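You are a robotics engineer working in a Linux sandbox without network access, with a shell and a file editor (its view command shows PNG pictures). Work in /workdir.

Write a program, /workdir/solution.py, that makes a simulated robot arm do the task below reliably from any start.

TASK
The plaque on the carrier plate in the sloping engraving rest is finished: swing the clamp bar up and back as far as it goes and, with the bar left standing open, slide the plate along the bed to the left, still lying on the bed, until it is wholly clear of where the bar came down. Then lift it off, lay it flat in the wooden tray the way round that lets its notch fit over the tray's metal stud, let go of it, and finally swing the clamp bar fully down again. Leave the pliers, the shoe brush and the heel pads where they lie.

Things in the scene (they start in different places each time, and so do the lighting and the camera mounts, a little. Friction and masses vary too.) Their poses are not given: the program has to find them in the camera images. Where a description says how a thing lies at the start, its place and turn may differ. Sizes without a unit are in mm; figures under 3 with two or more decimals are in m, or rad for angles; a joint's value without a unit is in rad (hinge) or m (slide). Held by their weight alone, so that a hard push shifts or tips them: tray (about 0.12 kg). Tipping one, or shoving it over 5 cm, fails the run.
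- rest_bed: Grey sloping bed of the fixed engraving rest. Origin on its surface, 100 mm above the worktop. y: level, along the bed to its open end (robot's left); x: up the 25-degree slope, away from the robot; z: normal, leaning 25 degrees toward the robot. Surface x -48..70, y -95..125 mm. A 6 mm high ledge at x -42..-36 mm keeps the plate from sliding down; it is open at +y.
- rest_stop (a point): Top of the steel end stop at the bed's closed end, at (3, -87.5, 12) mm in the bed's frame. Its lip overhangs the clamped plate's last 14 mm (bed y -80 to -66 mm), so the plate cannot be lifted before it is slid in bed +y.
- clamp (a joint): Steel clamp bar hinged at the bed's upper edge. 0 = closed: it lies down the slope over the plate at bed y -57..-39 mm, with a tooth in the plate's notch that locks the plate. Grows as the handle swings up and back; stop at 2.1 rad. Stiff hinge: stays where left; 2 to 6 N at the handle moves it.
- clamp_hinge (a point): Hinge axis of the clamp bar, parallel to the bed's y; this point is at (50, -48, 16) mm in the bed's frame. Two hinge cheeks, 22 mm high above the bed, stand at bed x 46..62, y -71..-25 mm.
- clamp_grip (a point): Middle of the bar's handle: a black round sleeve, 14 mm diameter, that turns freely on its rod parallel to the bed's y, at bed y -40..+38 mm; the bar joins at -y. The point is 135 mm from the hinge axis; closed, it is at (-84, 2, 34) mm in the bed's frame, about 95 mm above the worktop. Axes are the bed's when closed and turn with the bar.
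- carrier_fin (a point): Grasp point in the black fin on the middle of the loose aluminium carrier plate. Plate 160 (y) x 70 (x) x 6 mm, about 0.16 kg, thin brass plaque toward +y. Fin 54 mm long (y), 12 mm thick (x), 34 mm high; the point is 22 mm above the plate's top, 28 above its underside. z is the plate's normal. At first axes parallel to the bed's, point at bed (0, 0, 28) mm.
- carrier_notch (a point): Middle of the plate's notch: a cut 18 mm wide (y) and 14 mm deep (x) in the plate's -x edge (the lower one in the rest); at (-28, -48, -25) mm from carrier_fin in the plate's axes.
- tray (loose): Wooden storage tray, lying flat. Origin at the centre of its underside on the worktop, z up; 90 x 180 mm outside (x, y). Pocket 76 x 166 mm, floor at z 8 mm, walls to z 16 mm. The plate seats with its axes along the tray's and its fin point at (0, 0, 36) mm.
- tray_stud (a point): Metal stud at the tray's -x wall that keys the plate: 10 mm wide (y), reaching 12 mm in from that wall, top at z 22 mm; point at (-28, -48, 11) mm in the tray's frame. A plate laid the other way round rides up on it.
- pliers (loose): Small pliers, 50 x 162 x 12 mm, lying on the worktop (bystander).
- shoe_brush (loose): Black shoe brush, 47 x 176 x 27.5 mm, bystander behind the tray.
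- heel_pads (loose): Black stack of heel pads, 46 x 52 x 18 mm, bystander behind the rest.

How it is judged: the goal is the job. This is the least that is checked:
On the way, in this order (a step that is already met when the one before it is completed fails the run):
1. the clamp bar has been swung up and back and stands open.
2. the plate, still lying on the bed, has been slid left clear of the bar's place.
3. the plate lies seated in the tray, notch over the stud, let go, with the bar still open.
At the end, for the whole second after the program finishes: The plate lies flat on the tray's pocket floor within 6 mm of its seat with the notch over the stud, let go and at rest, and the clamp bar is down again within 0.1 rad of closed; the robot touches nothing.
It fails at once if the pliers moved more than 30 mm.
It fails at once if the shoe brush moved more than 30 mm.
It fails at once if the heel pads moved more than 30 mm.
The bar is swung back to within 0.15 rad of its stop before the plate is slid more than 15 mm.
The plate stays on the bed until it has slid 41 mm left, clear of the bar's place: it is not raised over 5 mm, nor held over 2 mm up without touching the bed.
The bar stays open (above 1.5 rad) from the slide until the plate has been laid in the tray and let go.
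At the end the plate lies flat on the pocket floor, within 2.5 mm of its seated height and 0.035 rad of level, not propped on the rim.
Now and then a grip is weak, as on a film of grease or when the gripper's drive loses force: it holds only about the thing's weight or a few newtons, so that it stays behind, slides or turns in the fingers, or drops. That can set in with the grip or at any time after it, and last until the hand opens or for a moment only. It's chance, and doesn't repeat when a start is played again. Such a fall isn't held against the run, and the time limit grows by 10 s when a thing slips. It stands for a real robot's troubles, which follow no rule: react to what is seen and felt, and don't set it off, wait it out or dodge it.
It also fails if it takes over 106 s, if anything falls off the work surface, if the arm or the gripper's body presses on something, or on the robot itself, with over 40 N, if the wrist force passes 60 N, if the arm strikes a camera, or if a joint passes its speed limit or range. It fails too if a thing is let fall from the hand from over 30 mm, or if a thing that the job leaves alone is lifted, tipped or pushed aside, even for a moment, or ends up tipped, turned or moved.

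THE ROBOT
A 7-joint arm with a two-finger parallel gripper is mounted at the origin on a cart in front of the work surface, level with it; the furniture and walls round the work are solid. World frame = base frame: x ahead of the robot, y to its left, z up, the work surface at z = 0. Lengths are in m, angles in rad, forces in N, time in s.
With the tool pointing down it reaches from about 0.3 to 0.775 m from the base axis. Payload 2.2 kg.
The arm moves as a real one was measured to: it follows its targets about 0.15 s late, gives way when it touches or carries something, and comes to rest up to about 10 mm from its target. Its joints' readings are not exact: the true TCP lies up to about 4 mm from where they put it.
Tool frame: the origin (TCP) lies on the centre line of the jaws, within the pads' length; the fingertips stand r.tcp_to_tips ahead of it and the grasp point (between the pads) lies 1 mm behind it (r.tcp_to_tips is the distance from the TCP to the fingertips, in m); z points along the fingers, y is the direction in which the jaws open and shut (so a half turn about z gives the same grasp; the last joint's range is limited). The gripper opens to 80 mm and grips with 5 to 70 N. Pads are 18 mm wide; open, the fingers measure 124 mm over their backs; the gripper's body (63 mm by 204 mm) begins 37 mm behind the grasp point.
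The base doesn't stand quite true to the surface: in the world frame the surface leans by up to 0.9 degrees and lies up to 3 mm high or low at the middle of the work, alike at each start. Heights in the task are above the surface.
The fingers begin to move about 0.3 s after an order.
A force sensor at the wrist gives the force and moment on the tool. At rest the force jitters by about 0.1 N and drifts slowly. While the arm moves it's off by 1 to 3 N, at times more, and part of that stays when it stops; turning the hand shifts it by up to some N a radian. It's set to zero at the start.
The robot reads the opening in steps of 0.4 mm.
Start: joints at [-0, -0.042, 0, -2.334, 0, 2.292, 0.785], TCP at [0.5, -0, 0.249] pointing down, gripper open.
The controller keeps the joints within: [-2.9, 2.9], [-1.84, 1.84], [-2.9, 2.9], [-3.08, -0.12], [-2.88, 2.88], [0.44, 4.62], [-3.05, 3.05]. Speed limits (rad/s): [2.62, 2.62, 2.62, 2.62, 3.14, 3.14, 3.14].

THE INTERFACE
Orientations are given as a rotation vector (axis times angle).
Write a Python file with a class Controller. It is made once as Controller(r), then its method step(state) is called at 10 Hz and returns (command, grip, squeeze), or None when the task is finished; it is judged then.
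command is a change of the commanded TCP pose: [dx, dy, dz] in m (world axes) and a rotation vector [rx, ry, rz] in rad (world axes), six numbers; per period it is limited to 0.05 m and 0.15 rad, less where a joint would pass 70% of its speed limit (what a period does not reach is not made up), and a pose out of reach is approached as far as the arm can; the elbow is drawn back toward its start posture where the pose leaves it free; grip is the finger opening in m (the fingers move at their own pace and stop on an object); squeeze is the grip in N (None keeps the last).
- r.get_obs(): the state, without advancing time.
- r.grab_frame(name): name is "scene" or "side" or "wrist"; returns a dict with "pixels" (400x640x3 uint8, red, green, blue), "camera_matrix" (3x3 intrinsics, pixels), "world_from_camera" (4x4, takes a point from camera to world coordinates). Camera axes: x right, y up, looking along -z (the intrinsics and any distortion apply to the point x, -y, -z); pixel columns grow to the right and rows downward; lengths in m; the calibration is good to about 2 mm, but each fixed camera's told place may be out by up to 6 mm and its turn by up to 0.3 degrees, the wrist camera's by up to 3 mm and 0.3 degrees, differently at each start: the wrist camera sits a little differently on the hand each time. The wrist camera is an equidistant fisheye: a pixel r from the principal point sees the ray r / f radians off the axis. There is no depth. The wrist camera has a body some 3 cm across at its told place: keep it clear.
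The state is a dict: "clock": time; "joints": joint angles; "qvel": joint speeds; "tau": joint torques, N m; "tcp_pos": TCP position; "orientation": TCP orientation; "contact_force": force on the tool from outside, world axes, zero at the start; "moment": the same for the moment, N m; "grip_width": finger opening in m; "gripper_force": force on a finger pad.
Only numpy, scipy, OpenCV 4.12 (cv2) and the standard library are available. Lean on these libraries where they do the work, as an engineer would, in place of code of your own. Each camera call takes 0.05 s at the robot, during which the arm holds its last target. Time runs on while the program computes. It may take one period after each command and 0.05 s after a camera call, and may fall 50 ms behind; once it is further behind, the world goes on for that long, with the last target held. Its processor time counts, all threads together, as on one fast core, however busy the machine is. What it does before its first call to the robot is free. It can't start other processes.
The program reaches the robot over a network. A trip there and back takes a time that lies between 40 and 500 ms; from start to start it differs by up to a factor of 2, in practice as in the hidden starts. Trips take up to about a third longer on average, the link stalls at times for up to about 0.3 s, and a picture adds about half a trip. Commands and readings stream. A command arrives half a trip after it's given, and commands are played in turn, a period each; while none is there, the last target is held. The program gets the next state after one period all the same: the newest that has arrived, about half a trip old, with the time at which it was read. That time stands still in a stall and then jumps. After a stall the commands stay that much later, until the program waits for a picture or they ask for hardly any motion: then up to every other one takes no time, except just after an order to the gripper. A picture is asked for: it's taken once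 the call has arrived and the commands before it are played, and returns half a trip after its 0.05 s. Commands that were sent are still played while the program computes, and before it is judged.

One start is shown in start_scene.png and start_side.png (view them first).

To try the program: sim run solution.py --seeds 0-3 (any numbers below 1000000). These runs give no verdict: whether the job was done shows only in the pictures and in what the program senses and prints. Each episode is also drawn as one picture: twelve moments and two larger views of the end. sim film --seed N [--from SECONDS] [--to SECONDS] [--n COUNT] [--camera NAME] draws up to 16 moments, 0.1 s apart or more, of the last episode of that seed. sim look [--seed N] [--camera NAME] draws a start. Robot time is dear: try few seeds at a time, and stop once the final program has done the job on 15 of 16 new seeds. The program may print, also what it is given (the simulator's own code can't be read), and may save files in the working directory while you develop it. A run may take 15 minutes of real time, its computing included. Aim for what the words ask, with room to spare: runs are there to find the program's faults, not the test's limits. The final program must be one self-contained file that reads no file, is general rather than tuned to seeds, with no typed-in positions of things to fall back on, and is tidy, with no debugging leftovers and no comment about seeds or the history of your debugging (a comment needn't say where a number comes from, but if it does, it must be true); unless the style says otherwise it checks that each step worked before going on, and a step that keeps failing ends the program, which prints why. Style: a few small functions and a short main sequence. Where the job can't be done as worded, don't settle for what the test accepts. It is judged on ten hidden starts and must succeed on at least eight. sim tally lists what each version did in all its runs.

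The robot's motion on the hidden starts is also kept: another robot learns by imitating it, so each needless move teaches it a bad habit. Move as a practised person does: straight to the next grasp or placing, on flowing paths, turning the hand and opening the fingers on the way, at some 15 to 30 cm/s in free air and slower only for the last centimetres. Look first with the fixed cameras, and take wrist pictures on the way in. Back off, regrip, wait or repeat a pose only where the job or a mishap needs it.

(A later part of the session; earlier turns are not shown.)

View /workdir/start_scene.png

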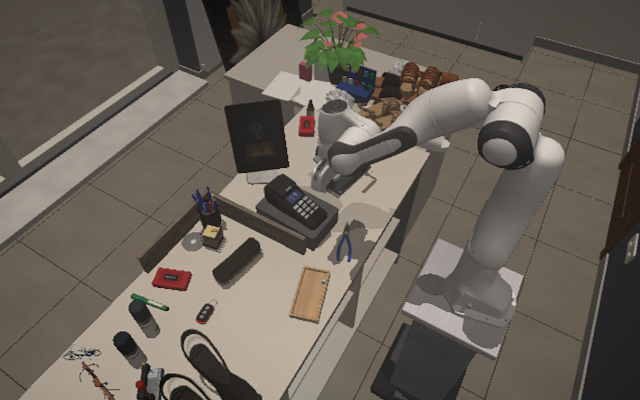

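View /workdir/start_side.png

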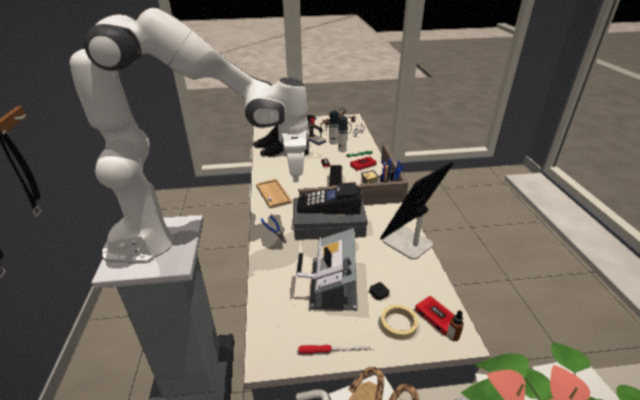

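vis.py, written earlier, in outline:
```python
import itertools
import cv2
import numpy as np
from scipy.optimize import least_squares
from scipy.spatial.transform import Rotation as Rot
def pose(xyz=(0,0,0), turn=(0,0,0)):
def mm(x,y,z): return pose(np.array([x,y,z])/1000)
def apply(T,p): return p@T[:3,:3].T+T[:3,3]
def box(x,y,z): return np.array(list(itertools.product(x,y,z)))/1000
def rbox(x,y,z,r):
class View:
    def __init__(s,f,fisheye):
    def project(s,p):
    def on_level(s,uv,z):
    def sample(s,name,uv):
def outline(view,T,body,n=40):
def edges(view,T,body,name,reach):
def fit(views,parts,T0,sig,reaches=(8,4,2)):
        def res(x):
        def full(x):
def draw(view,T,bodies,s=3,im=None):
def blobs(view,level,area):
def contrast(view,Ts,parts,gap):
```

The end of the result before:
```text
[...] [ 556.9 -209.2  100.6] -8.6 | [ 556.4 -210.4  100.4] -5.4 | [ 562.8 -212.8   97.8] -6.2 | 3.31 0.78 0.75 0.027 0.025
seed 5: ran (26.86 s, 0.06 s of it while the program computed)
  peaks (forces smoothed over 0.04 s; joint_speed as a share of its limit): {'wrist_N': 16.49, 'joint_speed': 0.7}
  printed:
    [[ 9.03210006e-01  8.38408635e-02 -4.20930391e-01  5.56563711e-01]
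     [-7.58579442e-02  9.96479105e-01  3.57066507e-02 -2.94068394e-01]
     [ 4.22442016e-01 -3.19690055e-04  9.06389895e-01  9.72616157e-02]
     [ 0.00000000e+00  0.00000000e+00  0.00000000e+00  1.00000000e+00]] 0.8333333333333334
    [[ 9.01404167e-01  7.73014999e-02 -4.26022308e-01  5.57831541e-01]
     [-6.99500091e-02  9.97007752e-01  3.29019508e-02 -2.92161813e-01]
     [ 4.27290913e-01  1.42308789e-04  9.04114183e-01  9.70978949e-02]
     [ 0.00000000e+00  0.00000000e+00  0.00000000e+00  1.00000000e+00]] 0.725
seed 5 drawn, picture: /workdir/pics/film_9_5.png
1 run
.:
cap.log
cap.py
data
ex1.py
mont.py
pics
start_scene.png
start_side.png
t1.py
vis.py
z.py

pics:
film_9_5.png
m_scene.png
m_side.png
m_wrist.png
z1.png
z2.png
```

View /workdir/pics/film_9_5.png

```bash
cd /workdir; cat > a1.py <<'E'
from vis import *
import pickle
log,fr=pickle.load(open('data/ex1.pkl','rb'))
np.set_printoptions(precision=1,suppress=True,linewidth=200)
Rb=(pose(turn=(0,0,-.0775))@SLOPE)[:3,:3]; o=np.array([.5578,-.2922,.0971])
for tag,st,c,g in log:
    e=Rot.from_matrix(Rot.from_rotvec(st['orientation']).as_matrix()@c[:3,:3].T).as_rotvec()
    print(f"{tag:6.6} {st['clock']:.2f}",(c[:3,3]-o)@Rb*1000,(st['tcp_pos']-o)@Rb*1000,np.degrees(e@Rb),st['contact_force']@Rb,round(st['grip_width']*1000,1),round(st['gripper_force']))
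ims=[f['pixels'][...,::-1] for t,n,f,o in fr[3:] if n=='wrist']
print([(t,n) for t,n,f,o in fr]); ims+=[ims[0]*0]*(-len(ims)%3)
cv2.imwrite('pics/z1.png',np.vstack([np.hstack(ims[i:i+3]) for i in range(0,len(ims),3)]))
E
python3 a1.py
```

View /workdir/pics/z1.png

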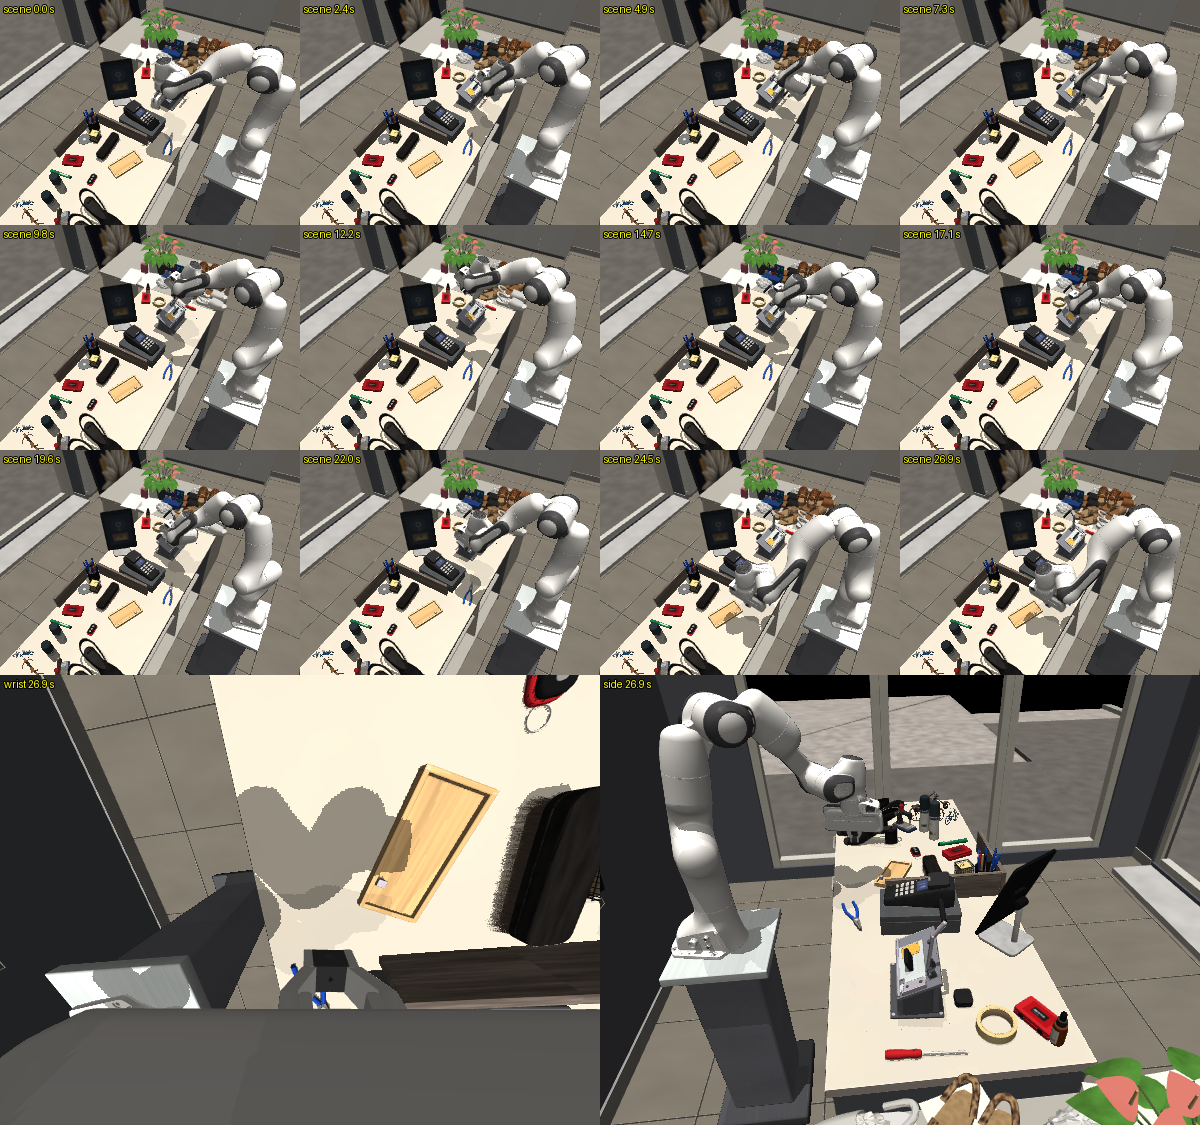

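```text
approa 0.00 [ -9.3 283.9 170.9] [ -9.7 286.8 171.5] [-0.2  0.3 -0.9] [0. 0. 0.] 80.5 0
approa 0.87 [-11.4 276.1 168.9] [ -9.7 286.8 171.5] [-0.7  0.9 -3.1] [ 0.2 -0.1 -0.3] 80.5 0
approa 0.98 [-14.8 263.5 165.8] [ -9.7 286.8 171.5] [-1.5  1.8 -6.8] [0.  0.1 0.1] 80.5 0
approa 1.08 [-19.5 245.9 161.4] [-10.  286.7 171.3] [ -2.7   3.  -12. ] [-0.1  0.5  0.5] 80.5 0
approa 1.17 [-24.9 225.5 156.4] [-11.5 284.8 170.7] [ -3.8   4.6 -17.4] [0.3 0.8 1.2] 80.5 0
approa 1.27 [-30.4 205.  151.3] [-14.3 276.  168.2] [ -4.8   6.1 -21.4] [-0.1  1.1  0.1] 75.6 0
approa 1.37 [-35.8 184.5 146.2] [-17.1 262.3 164. ] [ -5.6   7.  -24.4] [ 0.6  0.5 -0.7] 67.3 0
approa 1.48 [-41.3 164.1 141.1] [-22.  240.7 157.2] [ -5.9   7.3 -25.6] [ 0.6  0.1 -1. ] 56.3 0
approa 1.57 [-46.8 143.6 136. ] [-27.7 218.6 150.6] [ -6.    7.5 -26.2] [ 0.1  0.4 -1. ] 47.2 0
approa 1.68 [-52.2 123.2 131. ] [-34.1 195.4 144.5] [ -5.9   7.4 -26.1] [-0.4  0.9 -0.4] 45.4 0
approa 1.77 [-57.7 102.7 125.9] [-39.5 176.8 140.4] [ -5.9   7.4 -26.7] [-0.7 -1.6  0.8] 45.0 0
approa 1.88 [-63.2  82.2 120.8] [-46.1 155.1 136.9] [ -5.6   7.2 -26.3] [-1.3  0.3  0.4] 45.0 0
approa 1.98 [-68.6  61.8 115.7] [-52.4 134.5 134.8] [ -5.8   7.  -25.9] [-0.3 -0.7  1.8] 45.0 0
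approa 2.07 [-74.1  41.3 110.7] [-57.6 118.3 132.5] [ -5.9   7.2 -26.8] [1.4 0.  1.2] 45.0 0
approa 2.16 [-78.7  23.9 106.3] [-62.8 102.1 129.2] [ -5.6   7.2 -26.9] [-0.3 -0.8  1. ] 45.0 0
approa 2.27 [-82.1  11.3 103.2] [-66.9  86.4 125. ] [ -4.8   6.9 -25.5] [-1.6 -1.5  0.5] 45.0 0
approa 2.27 [-84.1   3.6 101.3] [-66.9  86.4 125. ] [ -5.4   7.4 -27.7] [-1.6 -1.5  0.5] 45.0 0
approa 2.48 [-84.9   0.8 100.6] [-74.7  62.5 119. ] [ -3.2   5.6 -20.3] [-0.9 -2.   0.3] 45.0 0
approa 2.58 [-84.9   0.8 100.6] [-77.4  51.9 117.2] [ -2.4   4.8 -17. ] [ 0.1 -1.9  0.1] 45.0 0
approa 2.94 [-84.9   0.8 100.6] [-81.9  28.6 109.8] [-0.9  2.8 -8.7] [-1.1 -1.5 -0.5] 45.0 0
approa 3.02 [-84.9   0.8 100.6] [-80.9  29.7 109.1] [-0.8  2.8 -8.3] [-0.8 -1.2 -0.2] 45.0 0
approa 3.15 [-84.9   0.8 100.6] [-79.9  31.3 108.8] [-0.7  2.7 -8. ] [-1.4 -1.   0.2] 45.0 0
approa 3.24 [-84.9   0.8 100.6] [-79.9  31.4 108.7] [-0.7  2.7 -8. ] [-1.1 -1.   0.2] 45.0 0
approa 3.33 [-84.9   0.8 100.6] [-80.1  31.1 108.8] [-0.7  2.7 -8. ] [-1.3 -1.3  0.3] 45.0 0
approa 3.44 [-84.9   0.8 100.6] [-80.2  30.9 108.7] [-0.6  2.7 -8. ] [-1.5 -1.3  0.2] 45.0 0
approa 3.54 [-84.9   0.8 100.6] [-80.2  31.  108.7] [-0.6  2.7 -8.1] [-1.  -1.  -0.2] 45.0 0
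approa 3.64 [-84.9   0.8 100.6] [-80.2  31.2 108.6] [-0.5  2.7 -8.1] [-1.4 -1.  -0.1] 45.0 0
approa 3.68 [-84.9   0.8 100.6] [-80.1  31.2 108.6] [-0.5  2.7 -8.1] [-1.3 -1.  -0. ] 45.0 0
down   3.85 [-84.9   0.8  99.2] [-80.1  31.3 108.5] [-0.5  2.7 -8.1] [-1.5 -1.5 -0.1] 45.0 0
down   4.22 [-84.8   0.9  95.4] [-80.1  31.4 108.4] [-0.4  2.7 -8.2] [-1.1 -1.3  0. ] 45.0 0
down   4.33 [-84.8   1.   89.2] [-80.1  31.3 108.4] [-0.4  2.7 -8.2] [-1.2 -1.2  0. ] 45.0 0
down   4.42 [-84.7   1.2  80.6] [-80.   31.6 108.4] [-0.4  2.7 -8.3] [-0.6 -1.2 -0. ] 45.0 0
down   4.51 [-84.6   1.4  70.6] [-80.1  32.2 107.8] [-0.4  2.8 -8.2] [-1.7 -0.8  0.6] 45.0 0
down   4.60 [-84.4   1.5  60.6] [-80.5  32.8 105.5] [-0.3  2.9 -8.2] [-0.9 -0.8  0.2] 45.0 0
down   4.72 [-84.3   1.7  50.7] [-81.1  33.6  99.5] [-0.2  3.  -8.1] [-1.2 -0.6  1. ] 45.0 0
down   4.82 [-84.3   1.9  42.6] [-81.5  34.3  91.5] [-0.2  3.1 -8.1] [-2.4 -0.5 -0.8] 45.0 0
down   4.92 [-84.2   2.   36.9] [-81.7  34.8  81.6] [-0.2  3.1 -8. ] [-1.9 -0.4 -0.7] 45.0 0
down   5.03 [-84.2   2.   33.5] [-81.8  34.9  70. ] [-0.2  3.2 -7.9] [-1.9  0.1 -0.1] 45.0 0
down   5.12 [-84.1   2.   32.6] [-81.7  34.8  59.8] [-0.2  3.2 -7.8] [-0.1 -0.3 -0.1] 45.0 0
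down   5.21 [-84.1   2.   32.6] [-81.5  34.4  52.5] [-0.2  3.2 -7.8] [-0.7 -1.4  0.2] 45.0 0
down   5.31 [-84.1   2.   32.6] [-81.1  33.8  46. ] [-0.2  3.2 -7.7] [-0.8 -1.5 -1.1] 45.0 0
down   5.42 [-84.1   2.   32.6] [-80.5  33.1  42. ] [-0.2  3.1 -7.7] [-0.8 -1.  -0.6] 45.0 0
down   5.53 [-84.1   2.   32.6] [-79.8  32.7  40.9] [-0.2  2.9 -7.9] [-1.2 -1.1 -0.5] 45.0 0
down   5.61 [-84.1   2.   32.6] [-79.3  32.6  41.1] [-0.2  2.8 -7.9] [-1.6 -1.1 -0.5] 45.0 0
down   5.72 [-84.1   2.   32.6] [-78.8  32.6  41.4] [-0.2  2.7 -8. ] [-1.2 -0.9  0.1] 45.0 0
down   5.83 [-84.1   2.   32.6] [-78.4  32.6  41.6] [-0.2  2.6 -8.1] [-1.  -1.2  0.4] 45.0 0
down   5.91 [-84.1   2.   32.6] [-78.1  32.6  41.8] [-0.1  2.5 -8.2] [-1.3 -1.1  0.5] 45.0 0
close  6.02 [-84.1   2.   32.6] [-77.7  32.5  41.9] [-0.1  2.4 -8.1] [-1.3 -0.9 -0.1] 45.0 0
close  6.38 [-84.1   2.   32.6] [-77.4  31.5  41.3] [-0.   2.4 -7.5] [-1.3 -1.2 -0.3] 45.0 0
close  6.47 [-84.1   2.   32.6] [-77.4  31.5  41.3] [-0.   2.4 -7.4] [-1.4 -1.  -0.1] 45.0 0
close  6.58 [-84.1   2.   32.6] [-77.   31.6  41.3] [-0.   2.3 -7.3] [-1.2 -1.   0.1] 45.0 0
close  6.68 [-84.1   2.   32.6] [-76.5  31.6  41.2] [-0.   2.3 -7.3] [-1.2 -0.9 -0. ] 45.0 0
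close  6.78 [-84.1   2.   32.6] [-76.3  31.4  41. ] [-0.   2.3 -7.3] [-1.3 -1.1 -0.1] 40.4 0
close  6.88 [-84.1   2.   32.6] [-76.4  31.2  40.8] [-0.   2.3 -7.3] [-2.5 -0.3  0.6] 31.8 1
close  6.95 [-84.1   2.   32.6] [-80.   31.6  40.2] [ 0.   2.7 -7.3] [-5.1  0.4 -0.5] 24.2 1
close  7.08 [-84.1   2.   32.6] [-84.5  32.2  39.6] [ 0.1  3.1 -7.2] [-4.1  0.2  0.2] 13.6 40
close  7.18 [-84.1   2.   32.6] [-84.2  32.3  39.6] [ 0.1  3.1 -6.9] [-6.5 -0.2  0.6] 13.6 39
swing  7.27 [-83.8   2.   34.2] [-84.2  32.3  39.7] [ 0.1  3.1 -6.8] [-5.7 -0.8 -0.4] 13.6 39
swing  7.61 [-82.9   2.   38.7] [-84.2  32.3  39.6] [ 0.1  3.2 -6.8] [-6.1 -0.6 -0.2] 13.6 39
swing  7.71 [-81.1   2.   45.8] [-84.2  32.3  39.7] [ 0.2  3.2 -6.8] [-6.4 -0.8 -0.3] 13.6 39
swing  7.81 [-78.2   2.   55.6] [-84.2  32.3  39.7] [ 0.2  3.2 -6.8] [-6.4 -0.4 -0.2] 13.6 39
swing  7.92 [-74.1   2.   66.8] [-84.2  32.2  39.7] [ 0.2  3.3 -6.8] [-7.1  0.4 -0.5] 13.6 39
swing  8.00 [-69.    2.   77.6] [-83.9  32.2  39.8] [ 0.1  3.4 -6.9] [-8.5  0.7 -1.5] 13.6 39
swing  8.10 [-63.    2.   87.9] [-83.4  32.1  41.5] [-0.   3.4 -6.9] [-10.8   1.3  -3. ] 13.6 39
swing  8.10 [-56.1   2.   97.6] [-83.4  32.1  41.5] [-0.   3.4 -6.9] [-10.8   1.3  -3. ] 13.6 39
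swing  8.31 [-48.4   2.  106.7] [-79.7  32.1  57.7] [-0.5  3.3 -7. ] [-14.3   5.3  -1. ] 13.6 39
swing  8.41 [-39.9   2.  115.1] [-76.1  32.4  69.2] [-0.4  3.2 -7. ] [-13.8   4.7  -0.9] 13.6 39
swing  8.52 [-30.7   2.  122.6] [-71.2  32.5  80.3] [-0.4  3.2 -6.9] [-15.8   5.    1.7] 13.6 39
swing  8.62 [-20.9   2.  129.4] [-65.6  32.7  90.5] [-0.4  3.2 -6.9] [-15.8   6.8   3.9] 13.6 39
swing  8.72 [-10.5   2.  135.2] [-58.6  32.8 101.2] [-0.4  3.2 -6.9] [-13.3   4.2   4.2] 13.6 39
swing  8.82 [  0.4   2.  140.1] [-49.8  33.1 112.4] [-0.7  3.  -6.8] [-12.5   4.1   5.4] 13.6 39
swing  8.91 [ 11.7   2.  144. ] [-40.   33.2 122.2] [-0.8  2.7 -6.7] [-11.2   3.9   5.6] 13.6 39
swing  8.98 [ 23.2   2.  146.9] [-31.3  33.3 129.5] [-0.9  2.4 -6.7] [-11.    2.9   7. ] 13.6 39
swing  9.12 [ 35.    2.  148.7] [-15.3  33.4 140. ] [-1.   2.1 -6.6] [-9.1  3.8  7.8] 13.6 39
swing  9.21 [ 46.9   2.  149.5] [ -4.2  33.5 145.5] [-1.   1.9 -6.6] [-8.7  3.1  6.4] 13.6 39
swing  9.28 [ 58.8   2.  149.3] [  5.   33.5 149.4] [-1.   1.8 -6.6] [-7.3  1.9  4.5] 13.6 39
swing  9.28 [ 70.7   2.  147.9] [  5.   33.5 149.4] [-1.   1.8 -6.6] [-7.3  1.9  4.5] 13.6 39
swing  9.52 [ 82.4   2.  145.6] [ 31.8  33.5 156.4] [-1.1  1.5 -6.6] [-4.5 -0.6 -1.9] 13.6 39
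swing  9.62 [ 93.8   2.  142.2] [ 43.   33.5 157.6] [-1.1  1.5 -6.6] [-4.1 -0.7 -1.5] 13.6 39
swing  9.72 [104.9   2.  137.8] [ 54.5  33.5 157.7] [-1.   1.5 -6.6] [-3.3 -0.1 -2.9] 13.6 39
swing  9.82 [115.3   2.  132.6] [ 65.8  33.4 156.8] [-1.   1.5 -6.6] [-5.4 -1.  -1.3] 13.6 39
swing  9.92 [123.4   2.  128.1] [ 77.1  33.3 155. ] [-0.9  1.5 -6.6] [-5.1  0.4 -1.4] 13.6 39
swing  10.02 [128.9   2.  124.7] [ 88.3  33.3 152.2] [-0.9  1.5 -6.6] [-4.8 -0.7 -0.4] 13.6 39
swing  10.10 [131.9   2.  122.7] [ 97.4  33.2 149.1] [-0.9  1.5 -6.6] [-4.7 -0.3  0. ] 13.6 39
swing  10.21 [132.6   2.  122.3] [108.8  33.1 144.2] [-0.8  1.5 -6.6] [-4.4 -0.9 -0.6] 13.6 39
swing  10.32 [132.6   2.  122.3] [118.9  33.  138.7] [-0.8  1.5 -6.7] [-4.8  0.3  0.2] 13.6 39
swing  10.42 [132.6   2.  122.3] [126.   32.8 134.2] [-0.7  1.5 -6.7] [-3.9  0.4 -0. ] 13.6 39
swing  10.51 [132.6   2.  122.3] [130.4  32.7 131. ] [-0.6  1.6 -6.7] [-4.3  0.   0.3] 13.6 39
swing  10.61 [132.6   2.  122.3] [132.9  32.7 129.1] [-0.6  1.6 -6.7] [-6.   0.7  1.8] 13.6 39
swing  10.72 [132.6   2.  122.3] [132.9  32.7 129.2] [-0.5  1.9 -6.8] [-5.6  1.3  1.9] 13.6 39
swing  10.82 [132.6   2.  122.3] [132.8  32.7 129.2] [-0.5  1.9 -6.7] [-5.6  0.8  1.5] 13.6 39
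swing  10.92 [132.6   2.  122.3] [132.8  32.7 129.2] [-0.5  1.9 -6.7] [-5.4  1.1  1.8] 13.6 39
swing  11.02 [132.6   2.  122.3] [132.8  32.7 129.2] [-0.5  1.9 -6.7] [-5.8  0.9  1.7] 13.6 39
open   11.08 [132.6   2.  122.3] [132.9  32.7 129.2] [-0.5  1.9 -6.7] [-5.2  1.1  2. ] 13.6 39
open   11.75 [132.6   2.  122.3] [132.8  32.7 129.2] [-0.5  1.9 -6.7] [-5.8  0.9  2. ] 13.6 39
open   11.85 [132.6   2.  122.3] [132.8  32.7 129.1] [-0.5  1.9 -6.7] [-5.5  1.1  2.2] 13.6 39
open   11.95 [132.6   2.  122.3] [132.8  32.7 129.1] [-0.5  1.9 -6.7] [-5.7  1.1  1.9] 13.6 39
open   12.03 [132.6   2.  122.3] [132.8  32.7 129.1] [-0.5  2.  -6.7] [-5.4  1.   2.1] 13.6 39
open   12.15 [132.6   2.  122.3] [133.3  32.4 129.4] [-0.6  1.9 -6.9] [-1.1 -0.8  0.5] 19.3 0
open   12.24 [132.6   2.  122.3] [135.7  31.  130.9] [-0.7  1.6 -7.1] [-0.5 -1.2  0.8] 28.0 0
tofin  12.35 [132.6   2.1 124.4] [136.8  30.3 131.5] [-0.7  1.5 -7.2] [-1.4 -1.   0.1] 37.8 0
tofin  12.43 [132.5   2.4 130.1] [136.7  30.3 131.2] [-0.7  1.6 -7.2] [-1.2 -1.  -0. ] 39.7 0
tofin  12.54 [131.7   2.9 138.9] [136.5  30.6 130.6] [-0.7  1.6 -7.2] [-1.2 -1.1 -0.5] 40.1 0
tofin  12.65 [126.7   3.4 148. ] [136.7  30.5 130.8] [-0.7  1.6 -7.2] [-1.3 -1.3 -0.2] 40.1 0
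tofin  12.72 [117.    3.8 155.7] [137.5  30.1 131.3] [-0.8  1.5 -7.2] [-1.3 -0.6 -0.1] 40.1 0
tofin  12.85 [102.8   4.  158.6] [140.3  28.8 134.1] [-0.9  1.1 -7.2] [-0.8 -1.  -0.6] 40.1 0
tofin  12.94 [ 85.2   4.  155.4] [141.6  27.9 139.2] [-1.   1.  -7.2] [-1.1 -1.5 -0.9] 40.1 0
tofin  13.04 [ 67.5   4.  148.5] [140.1  27.  147.3] [-1.1  1.1 -7.2] [-0.9 -1.1 -0. ] 40.1 0
tofin  13.15 [ 50.8   4.  138.7] [130.4  26.8 154.8] [-1.4  1.6 -7.5] [-1.7  0.1 -0. ] 40.1 0
tofin  13.24 [ 34.8   4.  126.7] [115.8  27.8 156.9] [-1.4  2.5 -7.8] [-0.9 -0.3 -0.1] 40.1 0
tofin  13.34 [ 20.3   4.  115.8] [ 95.8  29.4 154.1] [-1.   3.6 -8. ] [-1.3  0.5  0.6] 40.1 0
tofin  13.43 [  9.7   4.  107.7] [ 79.1  29.9 148.3] [-0.8  4.  -8.1] [-0.2 -1.6  0.9] 40.1 0
tofin  13.55 [  2.8   4.  102.5] [ 55.3  30.4 135.5] [-0.6  4.2 -8.2] [-1.5 -1.7  2.2] 40.1 0
tofin  13.64 [ -0.3   4.  100.1] [ 38.9  31.1 126.6] [-0.6  4.2 -8.2] [-2.3 -0.2 -0.2] 40.1 0
tofin  13.75 [ -0.5   4.  100. ] [ 22.6  31.9 118.3] [-0.7  4.1 -8.2] [-0.7 -1.7 -0.2] 40.1 0
tofin  13.84 [ -0.5   4.  100. ] [ 12.9  32.4 112.9] [-0.7  4.  -8.1] [-1.7 -1.4  0.2] 40.1 0
tofin  13.95 [ -0.5   4.  100. ] [  6.3  32.7 108.5] [-0.8  3.8 -8.1] [-1.2 -1.  -0.5] 40.1 0
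tofin  14.04 [ -0.5   4.  100. ] [  4.4  32.7 107. ] [-0.8  3.6 -8. ] [-1.6 -1.  -0.5] 40.1 0
tofin  14.14 [ -0.5   4.  100. ] [  4.7  32.6 107. ] [-0.8  3.5 -8. ] [-1.5 -1.   0.4] 40.1 0
tofin  14.25 [ -0.5   4.  100. ] [  4.9  32.6 107.1] [-0.8  3.4 -7.9] [-0.9 -1.2 -0.1] 40.1 0
tofin  14.35 [-0.5  4.  98.6] [  5.   32.6 107.1] [-0.8  3.4 -7.9] [-1.2 -0.9 -0.2] 40.1 0
tofin  14.92 [-0.5  4.  94.7] [  5.   32.6 107.1] [-0.8  3.4 -7.9] [-1.1 -0.9  0.3] 40.1 0
tofin  15.03 [-0.4  4.  88.6] [  5.   32.6 107.1] [-0.8  3.4 -7.9] [-1.1 -1.   0.2] 40.1 0
tofin  15.11 [-0.4  4.  80. ] [  5.   32.7 107.1] [-0.8  3.4 -7.9] [-1.3 -1.1 -0. ] 40.1 0
tofin  15.22 [-0.3  4.  70. ] [  4.9  33.  106.6] [-0.8  3.4 -7.9] [-1.6 -1.3  0.6] 40.1 0
tofin  15.26 [-0.3  4.  60. ] [  4.7  33.2 105.8] [-0.8  3.4 -7.9] [-1.8 -1.2  0.7] 40.1 0
tofin  15.42 [-0.2  4.  50. ] [ 2.1 34.5 98.3] [-0.9  3.5 -7.9] [-1.3 -1.3 -0. ] 40.1 0
tofin  15.53 [-0.2  4.  40.7] [ 0.5 35.  90.9] [-0.9  3.6 -7.8] [-2.6 -0.1 -0.7] 40.1 0
tofin  15.62 [-0.2  4.  33.8] [ 0.6 34.8 86.1] [-1.   3.6 -7.8] [-1.7 -0.6 -0.5] 40.1 0
tofin  15.71 [-0.1  4.  29.3] [ 0.8 34.9 80. ] [-1.   3.6 -7.8] [-1.4 -1.3 -0.9] 40.1 0
tofin  15.80 [-0.1  4.  27.2] [ 0.6 35.4 71.8] [-1.   3.6 -7.8] [-1.1 -1.8 -0.5] 40.1 0
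tofin  15.92 [-0.1  4.  27. ] [ 0.1 35.6 59.6] [-0.9  3.7 -7.8] [-2.5 -1.3  0.4] 40.1 0
tofin  16.02 [-0.1  4.  27. ] [ 0.2 35.4 49.1] [-0.9  3.6 -7.9] [-1.1 -1.3 -0.4] 40.1 0
tofin  16.09 [-0.1  4.  27. ] [ 0.5 35.1 43.9] [-0.9  3.6 -8. ] [-0.6 -1.1  0.2] 40.1 0
tofin  16.22 [-0.1  4.  27. ] [ 1.4 34.4 37.6] [-0.9  3.5 -8.1] [-1.  -1.5 -0.6] 40.1 0
tofin  16.29 [-0.1  4.  27. ] [ 2.  34.1 36. ] [-0.9  3.4 -8.1] [-0.7 -1.1 -0.6] 40.1 0
tofin  16.41 [-0.1  4.  27. ] [ 2.9 33.8 35.8] [-0.8  3.3 -8.2] [-1.2 -1.4  0.4] 40.1 0
tofin  16.51 [-0.1  4.  27. ] [ 3.3 33.7 36. ] [-0.8  3.3 -8.2] [-0.9 -0.9  0.2] 40.1 0
tofin  16.62 [-0.1  4.  27. ] [ 3.4 33.8 36.1] [-0.7  3.2 -8.2] [-1.3 -1.1 -0.1] 40.1 0
tofin  16.73 [-0.1  4.  27. ] [ 3.5 33.8 36.1] [-0.7  3.2 -8.3] [-1.  -1.2 -0. ] 40.1 0
close  16.82 [-0.1  4.  27. ] [ 3.5 33.9 36.2] [-0.6  3.2 -8.3] [-1.3 -1.1  0.1] 40.1 0
close  17.22 [-0.1  4.  27. ] [ 3.9 33.5 36.6] [-0.6  3.1 -7.9] [-1.1 -1.1  0. ] 40.1 0
close  17.34 [-0.1  4.  27. ] [ 3.9 33.5 36.6] [-0.6  3.1 -7.9] [-1.1 -1.   0.2] 40.1 0
close  17.44 [-0.1  4.  27. ] [ 4.  33.5 36.6] [-0.6  3.1 -7.8] [-1.2 -1.   0.4] 40.1 0
close  17.53 [-0.1  4.  27. ] [ 4.1 33.5 36.6] [-0.6  3.1 -7.7] [-1.3 -1.1 -0.2] 40.1 0
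close  17.62 [-0.1  4.  27. ] [ 4.1 33.5 36.6] [-0.6  3.2 -7.6] [-1.6 -1.1  0. ] 36.7 0
close  17.73 [-0.1  4.  27. ] [ 4.  33.3 36.6] [-0.6  3.2 -7.5] [-1.2 -1.2 -0. ] 26.8 0
close  17.84 [-0.1  4.  27. ] [ 4.  33.3 36.4] [-0.5  3.2 -7.4] [-1.5 -0.9 -0.2] 15.1 0
close  17.93 [-0.1  4.  27. ] [ 3.9 33.5 36.2] [-0.5  3.2 -7.3] [-1.5 -1.  -0.3] 6.8 0
close  18.04 [-0.1  4.  27. ] [ 4.1 33.8 36.1] [-0.5  3.2 -7.3] [-0.4 -0.6 -0. ] 0.8 0
slide  18.14 [-0.1  4.9 27. ] [ 4.3 33.7 36.2] [-0.5  3.2 -7.2] [-0.9 -0.7 -0.1] 0.4 0
slide  18.48 [-0.1  7.2 26.9] [ 4.3 33.5 36.2] [-0.5  3.2 -7.3] [-1.2 -0.9 -0. ] 0.4 0
slide  18.55 [-0.1 10.9 26.9] [ 4.3 33.5 36.2] [-0.5  3.2 -7.3] [-1.5 -0.4 -0.1] 0.4 0
slide  18.68 [-0.1 16.  26.8] [ 4.4 33.7 36.2] [-0.5  3.2 -7.3] [-1.5 -1.3 -0.1] 0.4 0
slide  18.78 [-0.1 22.  26.7] [ 4.8 34.6 36.1] [-0.5  3.2 -7.3] [-1.  -1.2 -0.2] 0.4 0
slide  18.88 [-0.1 28.  26.6] [ 5.5 36.7 35.7] [-0.4  3.2 -7.3] [-1.5 -1.3  0.7] 0.4 0
slide  18.98 [-0.1 34.  26.4] [ 6.  40.3 35.1] [-0.3  3.2 -7.3] [-1.1 -1.  -0.3] 0.4 0
slide  19.05 [-0.1 40.  26.3] [ 5.9 43.7 34.4] [-0.2  3.2 -7.3] [-1.6 -1.1 -0.2] 0.4 0
slide  19.18 [-0.1 46.  26.2] [ 5.9 50.9 32.9] [-0.1  3.2 -7.3] [-1.7 -0.4 -0.1] 0.4 0
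slide  19.28 [-0.1 51.4 26.1] [ 6.3 57.3 31.6] [-0.1  3.1 -7.3] [-1.1 -1.  -0.2] 0.4 0
slide  19.38 [-0.1 55.4 26.1] [ 6.8 63.9 30.3] [-0.   3.1 -7.3] [-0.8 -1.5  0.1] 0.4 0
slide  19.48 [-0.1 57.9 26. ] [ 7.2 70.1 29.2] [ 0.   3.  -7.3] [-1.  -0.4 -0.3] 0.4 0
slide  19.57 [-0.1 59.  26. ] [ 7.4 74.9 28.3] [ 0.1  3.  -7.3] [-0.9 -0.6 -0.1] 0.4 0
slide  19.68 [-0.1 59.  26. ] [ 7.6 80.4 27.4] [ 0.1  2.9 -7.4] [-1.3 -0.1 -0.4] 0.4 0
slide  19.78 [-0.1 59.  26. ] [ 7.8 84.4 26.7] [ 0.1  2.9 -7.4] [-0.7 -0.5 -0.6] 0.4 0
slide  19.88 [-0.1 59.  26. ] [ 7.8 86.2 26.4] [ 0.1  2.9 -7.4] [-1.4 -0.5 -0.1] 0.4 0
slide  19.96 [-0.1 59.  26. ] [ 7.8 86.6 26.4] [ 0.   2.9 -7.5] [-1.6 -1.3 -0. ] 0.4 0
slide  20.08 [-0.1 59.  26. ] [ 7.7 86.3 26.6] [-0.   2.9 -7.5] [-1.1 -1.6 -0. ] 0.4 0
slide  20.18 [-0.1 59.  26. ] [ 7.8 86.2 26.7] [-0.1  2.9 -7.5] [-1.1 -1.4 -0. ] 0.4 0
lift   20.27 [-0.1 59.  27.1] [ 7.8 86.3 26.7] [-0.1  2.9 -7.5] [-1.3 -1.3  0. ] 0.4 0
lift   20.62 [-0.1 59.  30.2] [ 7.9 86.8 26.6] [-0.1  2.9 -7.5] [-1.4 -1.4 -0.1] 0.4 0
lift   20.72 [-0.2 59.  35.1] [ 7.9 86.7 26.6] [-0.1  2.9 -7.5] [-1.1 -1.1  0. ] 0.4 0
lift   20.82 [-0.3 59.5 42. ] [ 8.  86.7 26.8] [-0.1  2.8 -7.5] [-1.4 -1.6 -0.4] 0.4 0
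lift   20.89 [-1.4 63.5 50.3] [ 8.3 86.8 27.5] [-0.2  2.4 -7.5] [-1.2 -1.1 -0.2] 0.4 0
lift   21.02 [-3.7 71.5 58.9] [ 9.2 86.7 30.5] [-0.5  1.3 -7.7] [-1.  -1.3  0.6] 0.4 0
lift   21.12 [-7.  83.6 67.7] [10.2 86.6 34.4] [-0.8 -0.3 -7.9] [-0.6 -0.4 -0.1] 0.4 0
lift   21.22 [-11.4  99.7  76.9] [11.2 86.6 40.7] [-1.2 -2.5 -8.1] [ 0.2 -1.4 -0.2] 0.4 0
lift   21.30 [-16.1 116.8  86.1] [11.3 87.8 47.1] [-1.6 -4.6 -8.3] [ 0.2 -1.1  0.3] 0.4 0
lift   21.43 [-20.8 133.9  95.3] [ 9.5 97.8 56.9] [-1.7 -5.7 -8.3] [-0.1 -2.7 -0.3] 0.4 0
lift   21.52 [-25.5 151.1 104.5] [  7.1 112.6  65.1] [-1.6 -6.3 -8.2] [-1.2 -2.2 -0.5] 0.4 0
lift   21.60 [-30.2 168.2 113.7] [  4.6 126.4  71.8] [-1.6 -7.  -8.2] [-1.2 -1.6  1.7] 0.4 0
lift   21.73 [-34.9 185.3 122.9] [ -0.7 150.4  83.7] [-1.7 -6.5 -8. ] [-0.4 -1.7  0.1] 0.4 0
lift   21.80 [-39.6 202.4 132.1] [ -4.5 163.9  91.3] [-1.9 -7.  -8. ] [ 1.1 -0.1  0.5] 0.4 0
lift   21.93 [-44.3 219.5 141.3] [-11.2 185.2 103.7] [-2.2 -6.4 -7.9] [ 0.4 -1.7  1. ] 0.4 0
lift   21.99 [-49.  236.7 150.5] [-14.8 196.1 110.2] [-2.4 -7.  -8. ] [-0.6 -2.3  1.1] 0.4 0
lift   22.12 [-53.7 253.8 159.5] [-21.7 217.8 122.9] [-2.7 -6.2 -7.8] [-1.   0.8 -1. ] 0.4 0
lift   22.23 [-58.6 271.3 166.1] [-26.7 235.  132.4] [-2.8 -5.8 -7.7] [ 0.7 -0.9  0. ] 0.4 0
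lift   22.30 [-63.6 289.3 169.8] [-30.5 248.3 139.5] [-2.9 -5.4 -7.6] [-0.2  0.1 -0.1] 0.4 0
lift   22.39 [-68.8 307.8 170.6] [-35.8 264.1 148.1] [-3.  -4.2 -7.3] [0.2 0.4 0.9] 0.4 0
lift   22.51 [-74.1 326.6 168.6] [-43.  283.6 158.7] [-3.3 -2.3 -6.7] [-1.4 -3.3  0.5] 0.4 0
lift   22.61 [-79.5 345.7 165.6] [-48.8 300.3 166.3] [-3.5 -0.9 -6.1] [-0.4 -1.6  0.8] 0.4 0
lift   22.71 [-84.9 364.7 162.6] [-54.3 317.6 171. ] [-3.7  0.1 -5.7] [-0.3 -0.3  1.1] 0.4 0
lift   22.82 [-90.3 383.7 159.6] [-60.7 338.5 173. ] [-3.9  0.8 -5.4] [-0.7 -1.3  0.6] 0.4 0
lift   22.92 [-95.7 402.7 156.6] [-65.1 355.3 174. ] [-4.   0.9 -5.2] [-0.9 -0.1  1.2] 0.4 0
lift   23.02 [-101.1  421.8  153.6] [-71.6 373.8 173.6] [-4.1  1.2 -5.1] [ 0.  -0.9 -1. ] 0.4 0
lift   23.12 [-106.5  440.8  150.6] [-79.9 391.8 171.9] [-4.3  1.8 -5. ] [-0.  -1.4  0.2] 0.4 0
lift   23.23 [-111.9  459.8  147.6] [-88.5 411.2 169.6] [-4.4  2.3 -5. ] [-0.7 -1.2  1.2] 0.4 0
lift   23.32 [-117.3  478.8  144.6] [-93.9 428.3 167.6] [-4.3  2.3 -5.1] [-2.2 -0.3 -0.1] 0.4 0
lift   23.41 [-122.6  497.9  141.6] [-98.8 445.7 165.4] [-4.2  2.4 -5.3] [ 0.6 -1.9  0.1] 0.4 0
lift   23.52 [-128.   516.6  138.7] [-104.8  466.5  162.6] [-4.   2.6 -5.5] [-1.2  0.3  1.2] 0.4 0
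lift   23.62 [-132.2  531.7  136.3] [-110.4  485.3  159.9] [-3.9  2.6 -5.7] [-2.8 -2.   1.1] 0.4 0
lift   23.73 [-135.2  542.2  134.7] [-116.1  505.4  156.9] [-3.9  2.7 -5.7] [-2.4 -1.3 -0.5] 0.4 0
lift   23.82 [-136.9  548.3  133.7] [-121.   522.4  154.3] [-4.   2.7 -5.7] [-1.5 -0.5 -1.6] 0.4 0
lift   23.92 [-137.4  549.8  133.5] [-126.1  540.2  151.5] [-4.   2.7 -5.7] [-1.2  0.2  0.6] 0.4 0
lift   24.02 [-137.4  549.8  133.5] [-130.6  555.3  148.9] [-4.   2.8 -5.7] [-0.9 -1.7  1.2] 0.4 0
lift   24.12 [-137.4  549.8  133.5] [-133.6  566.1  146.6] [-4.1  2.9 -5.8] [-0.1 -2.  -0.2] 0.4 0
lift   24.22 [-137.4  549.8  133.5] [-134.5  571.7  144.7] [-4.1  3.  -5.8] [-1.2 -0.5  0.3] 0.4 0
lift   24.30 [-137.4  549.8  133.5] [-134.   572.8  143.5] [-4.2  3.  -5.9] [-0.3 -0.4  0.3] 0.4 0
lift   24.43 [-137.4  549.8  133.5] [-132.5  571.9  142.7] [-4.3  2.9 -6. ] [-0.1 -0.8  0.2] 0.4 0
lift   24.52 [-137.4  549.8  133.5] [-132.2  571.6  142.4] [-4.4  2.8 -6. ] [-0.5 -1.5 -0. ] 0.4 0
lift   24.61 [-137.4  549.8  133.5] [-132.2  571.7  142.3] [-4.4  2.8 -6. ] [-0.3 -0.8 -0.1] 0.4 0
lift   24.71 [-137.4  549.8  133.5] [-132.4  571.9  142.2] [-4.5  2.7 -5.9] [-0.3 -0.9  0.3] 0.4 0
[('', 'side'), ('', 'scene'), ('', 'wrist'), ('approach', 'wrist'), ('approach', 'wrist'), ('down', 'wrist'), ('close', 'wrist'), ('swing', 'wrist'), ('swing', 'side'), ('tofin', 'wrist'), ('tofin', 'side'), ('tofin', 'wrist'), ('close', 'wrist'), ('slide', 'wrist'), ('lift', 'wrist'), ('lift', 'scene'), ('lift', 'side')]
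```

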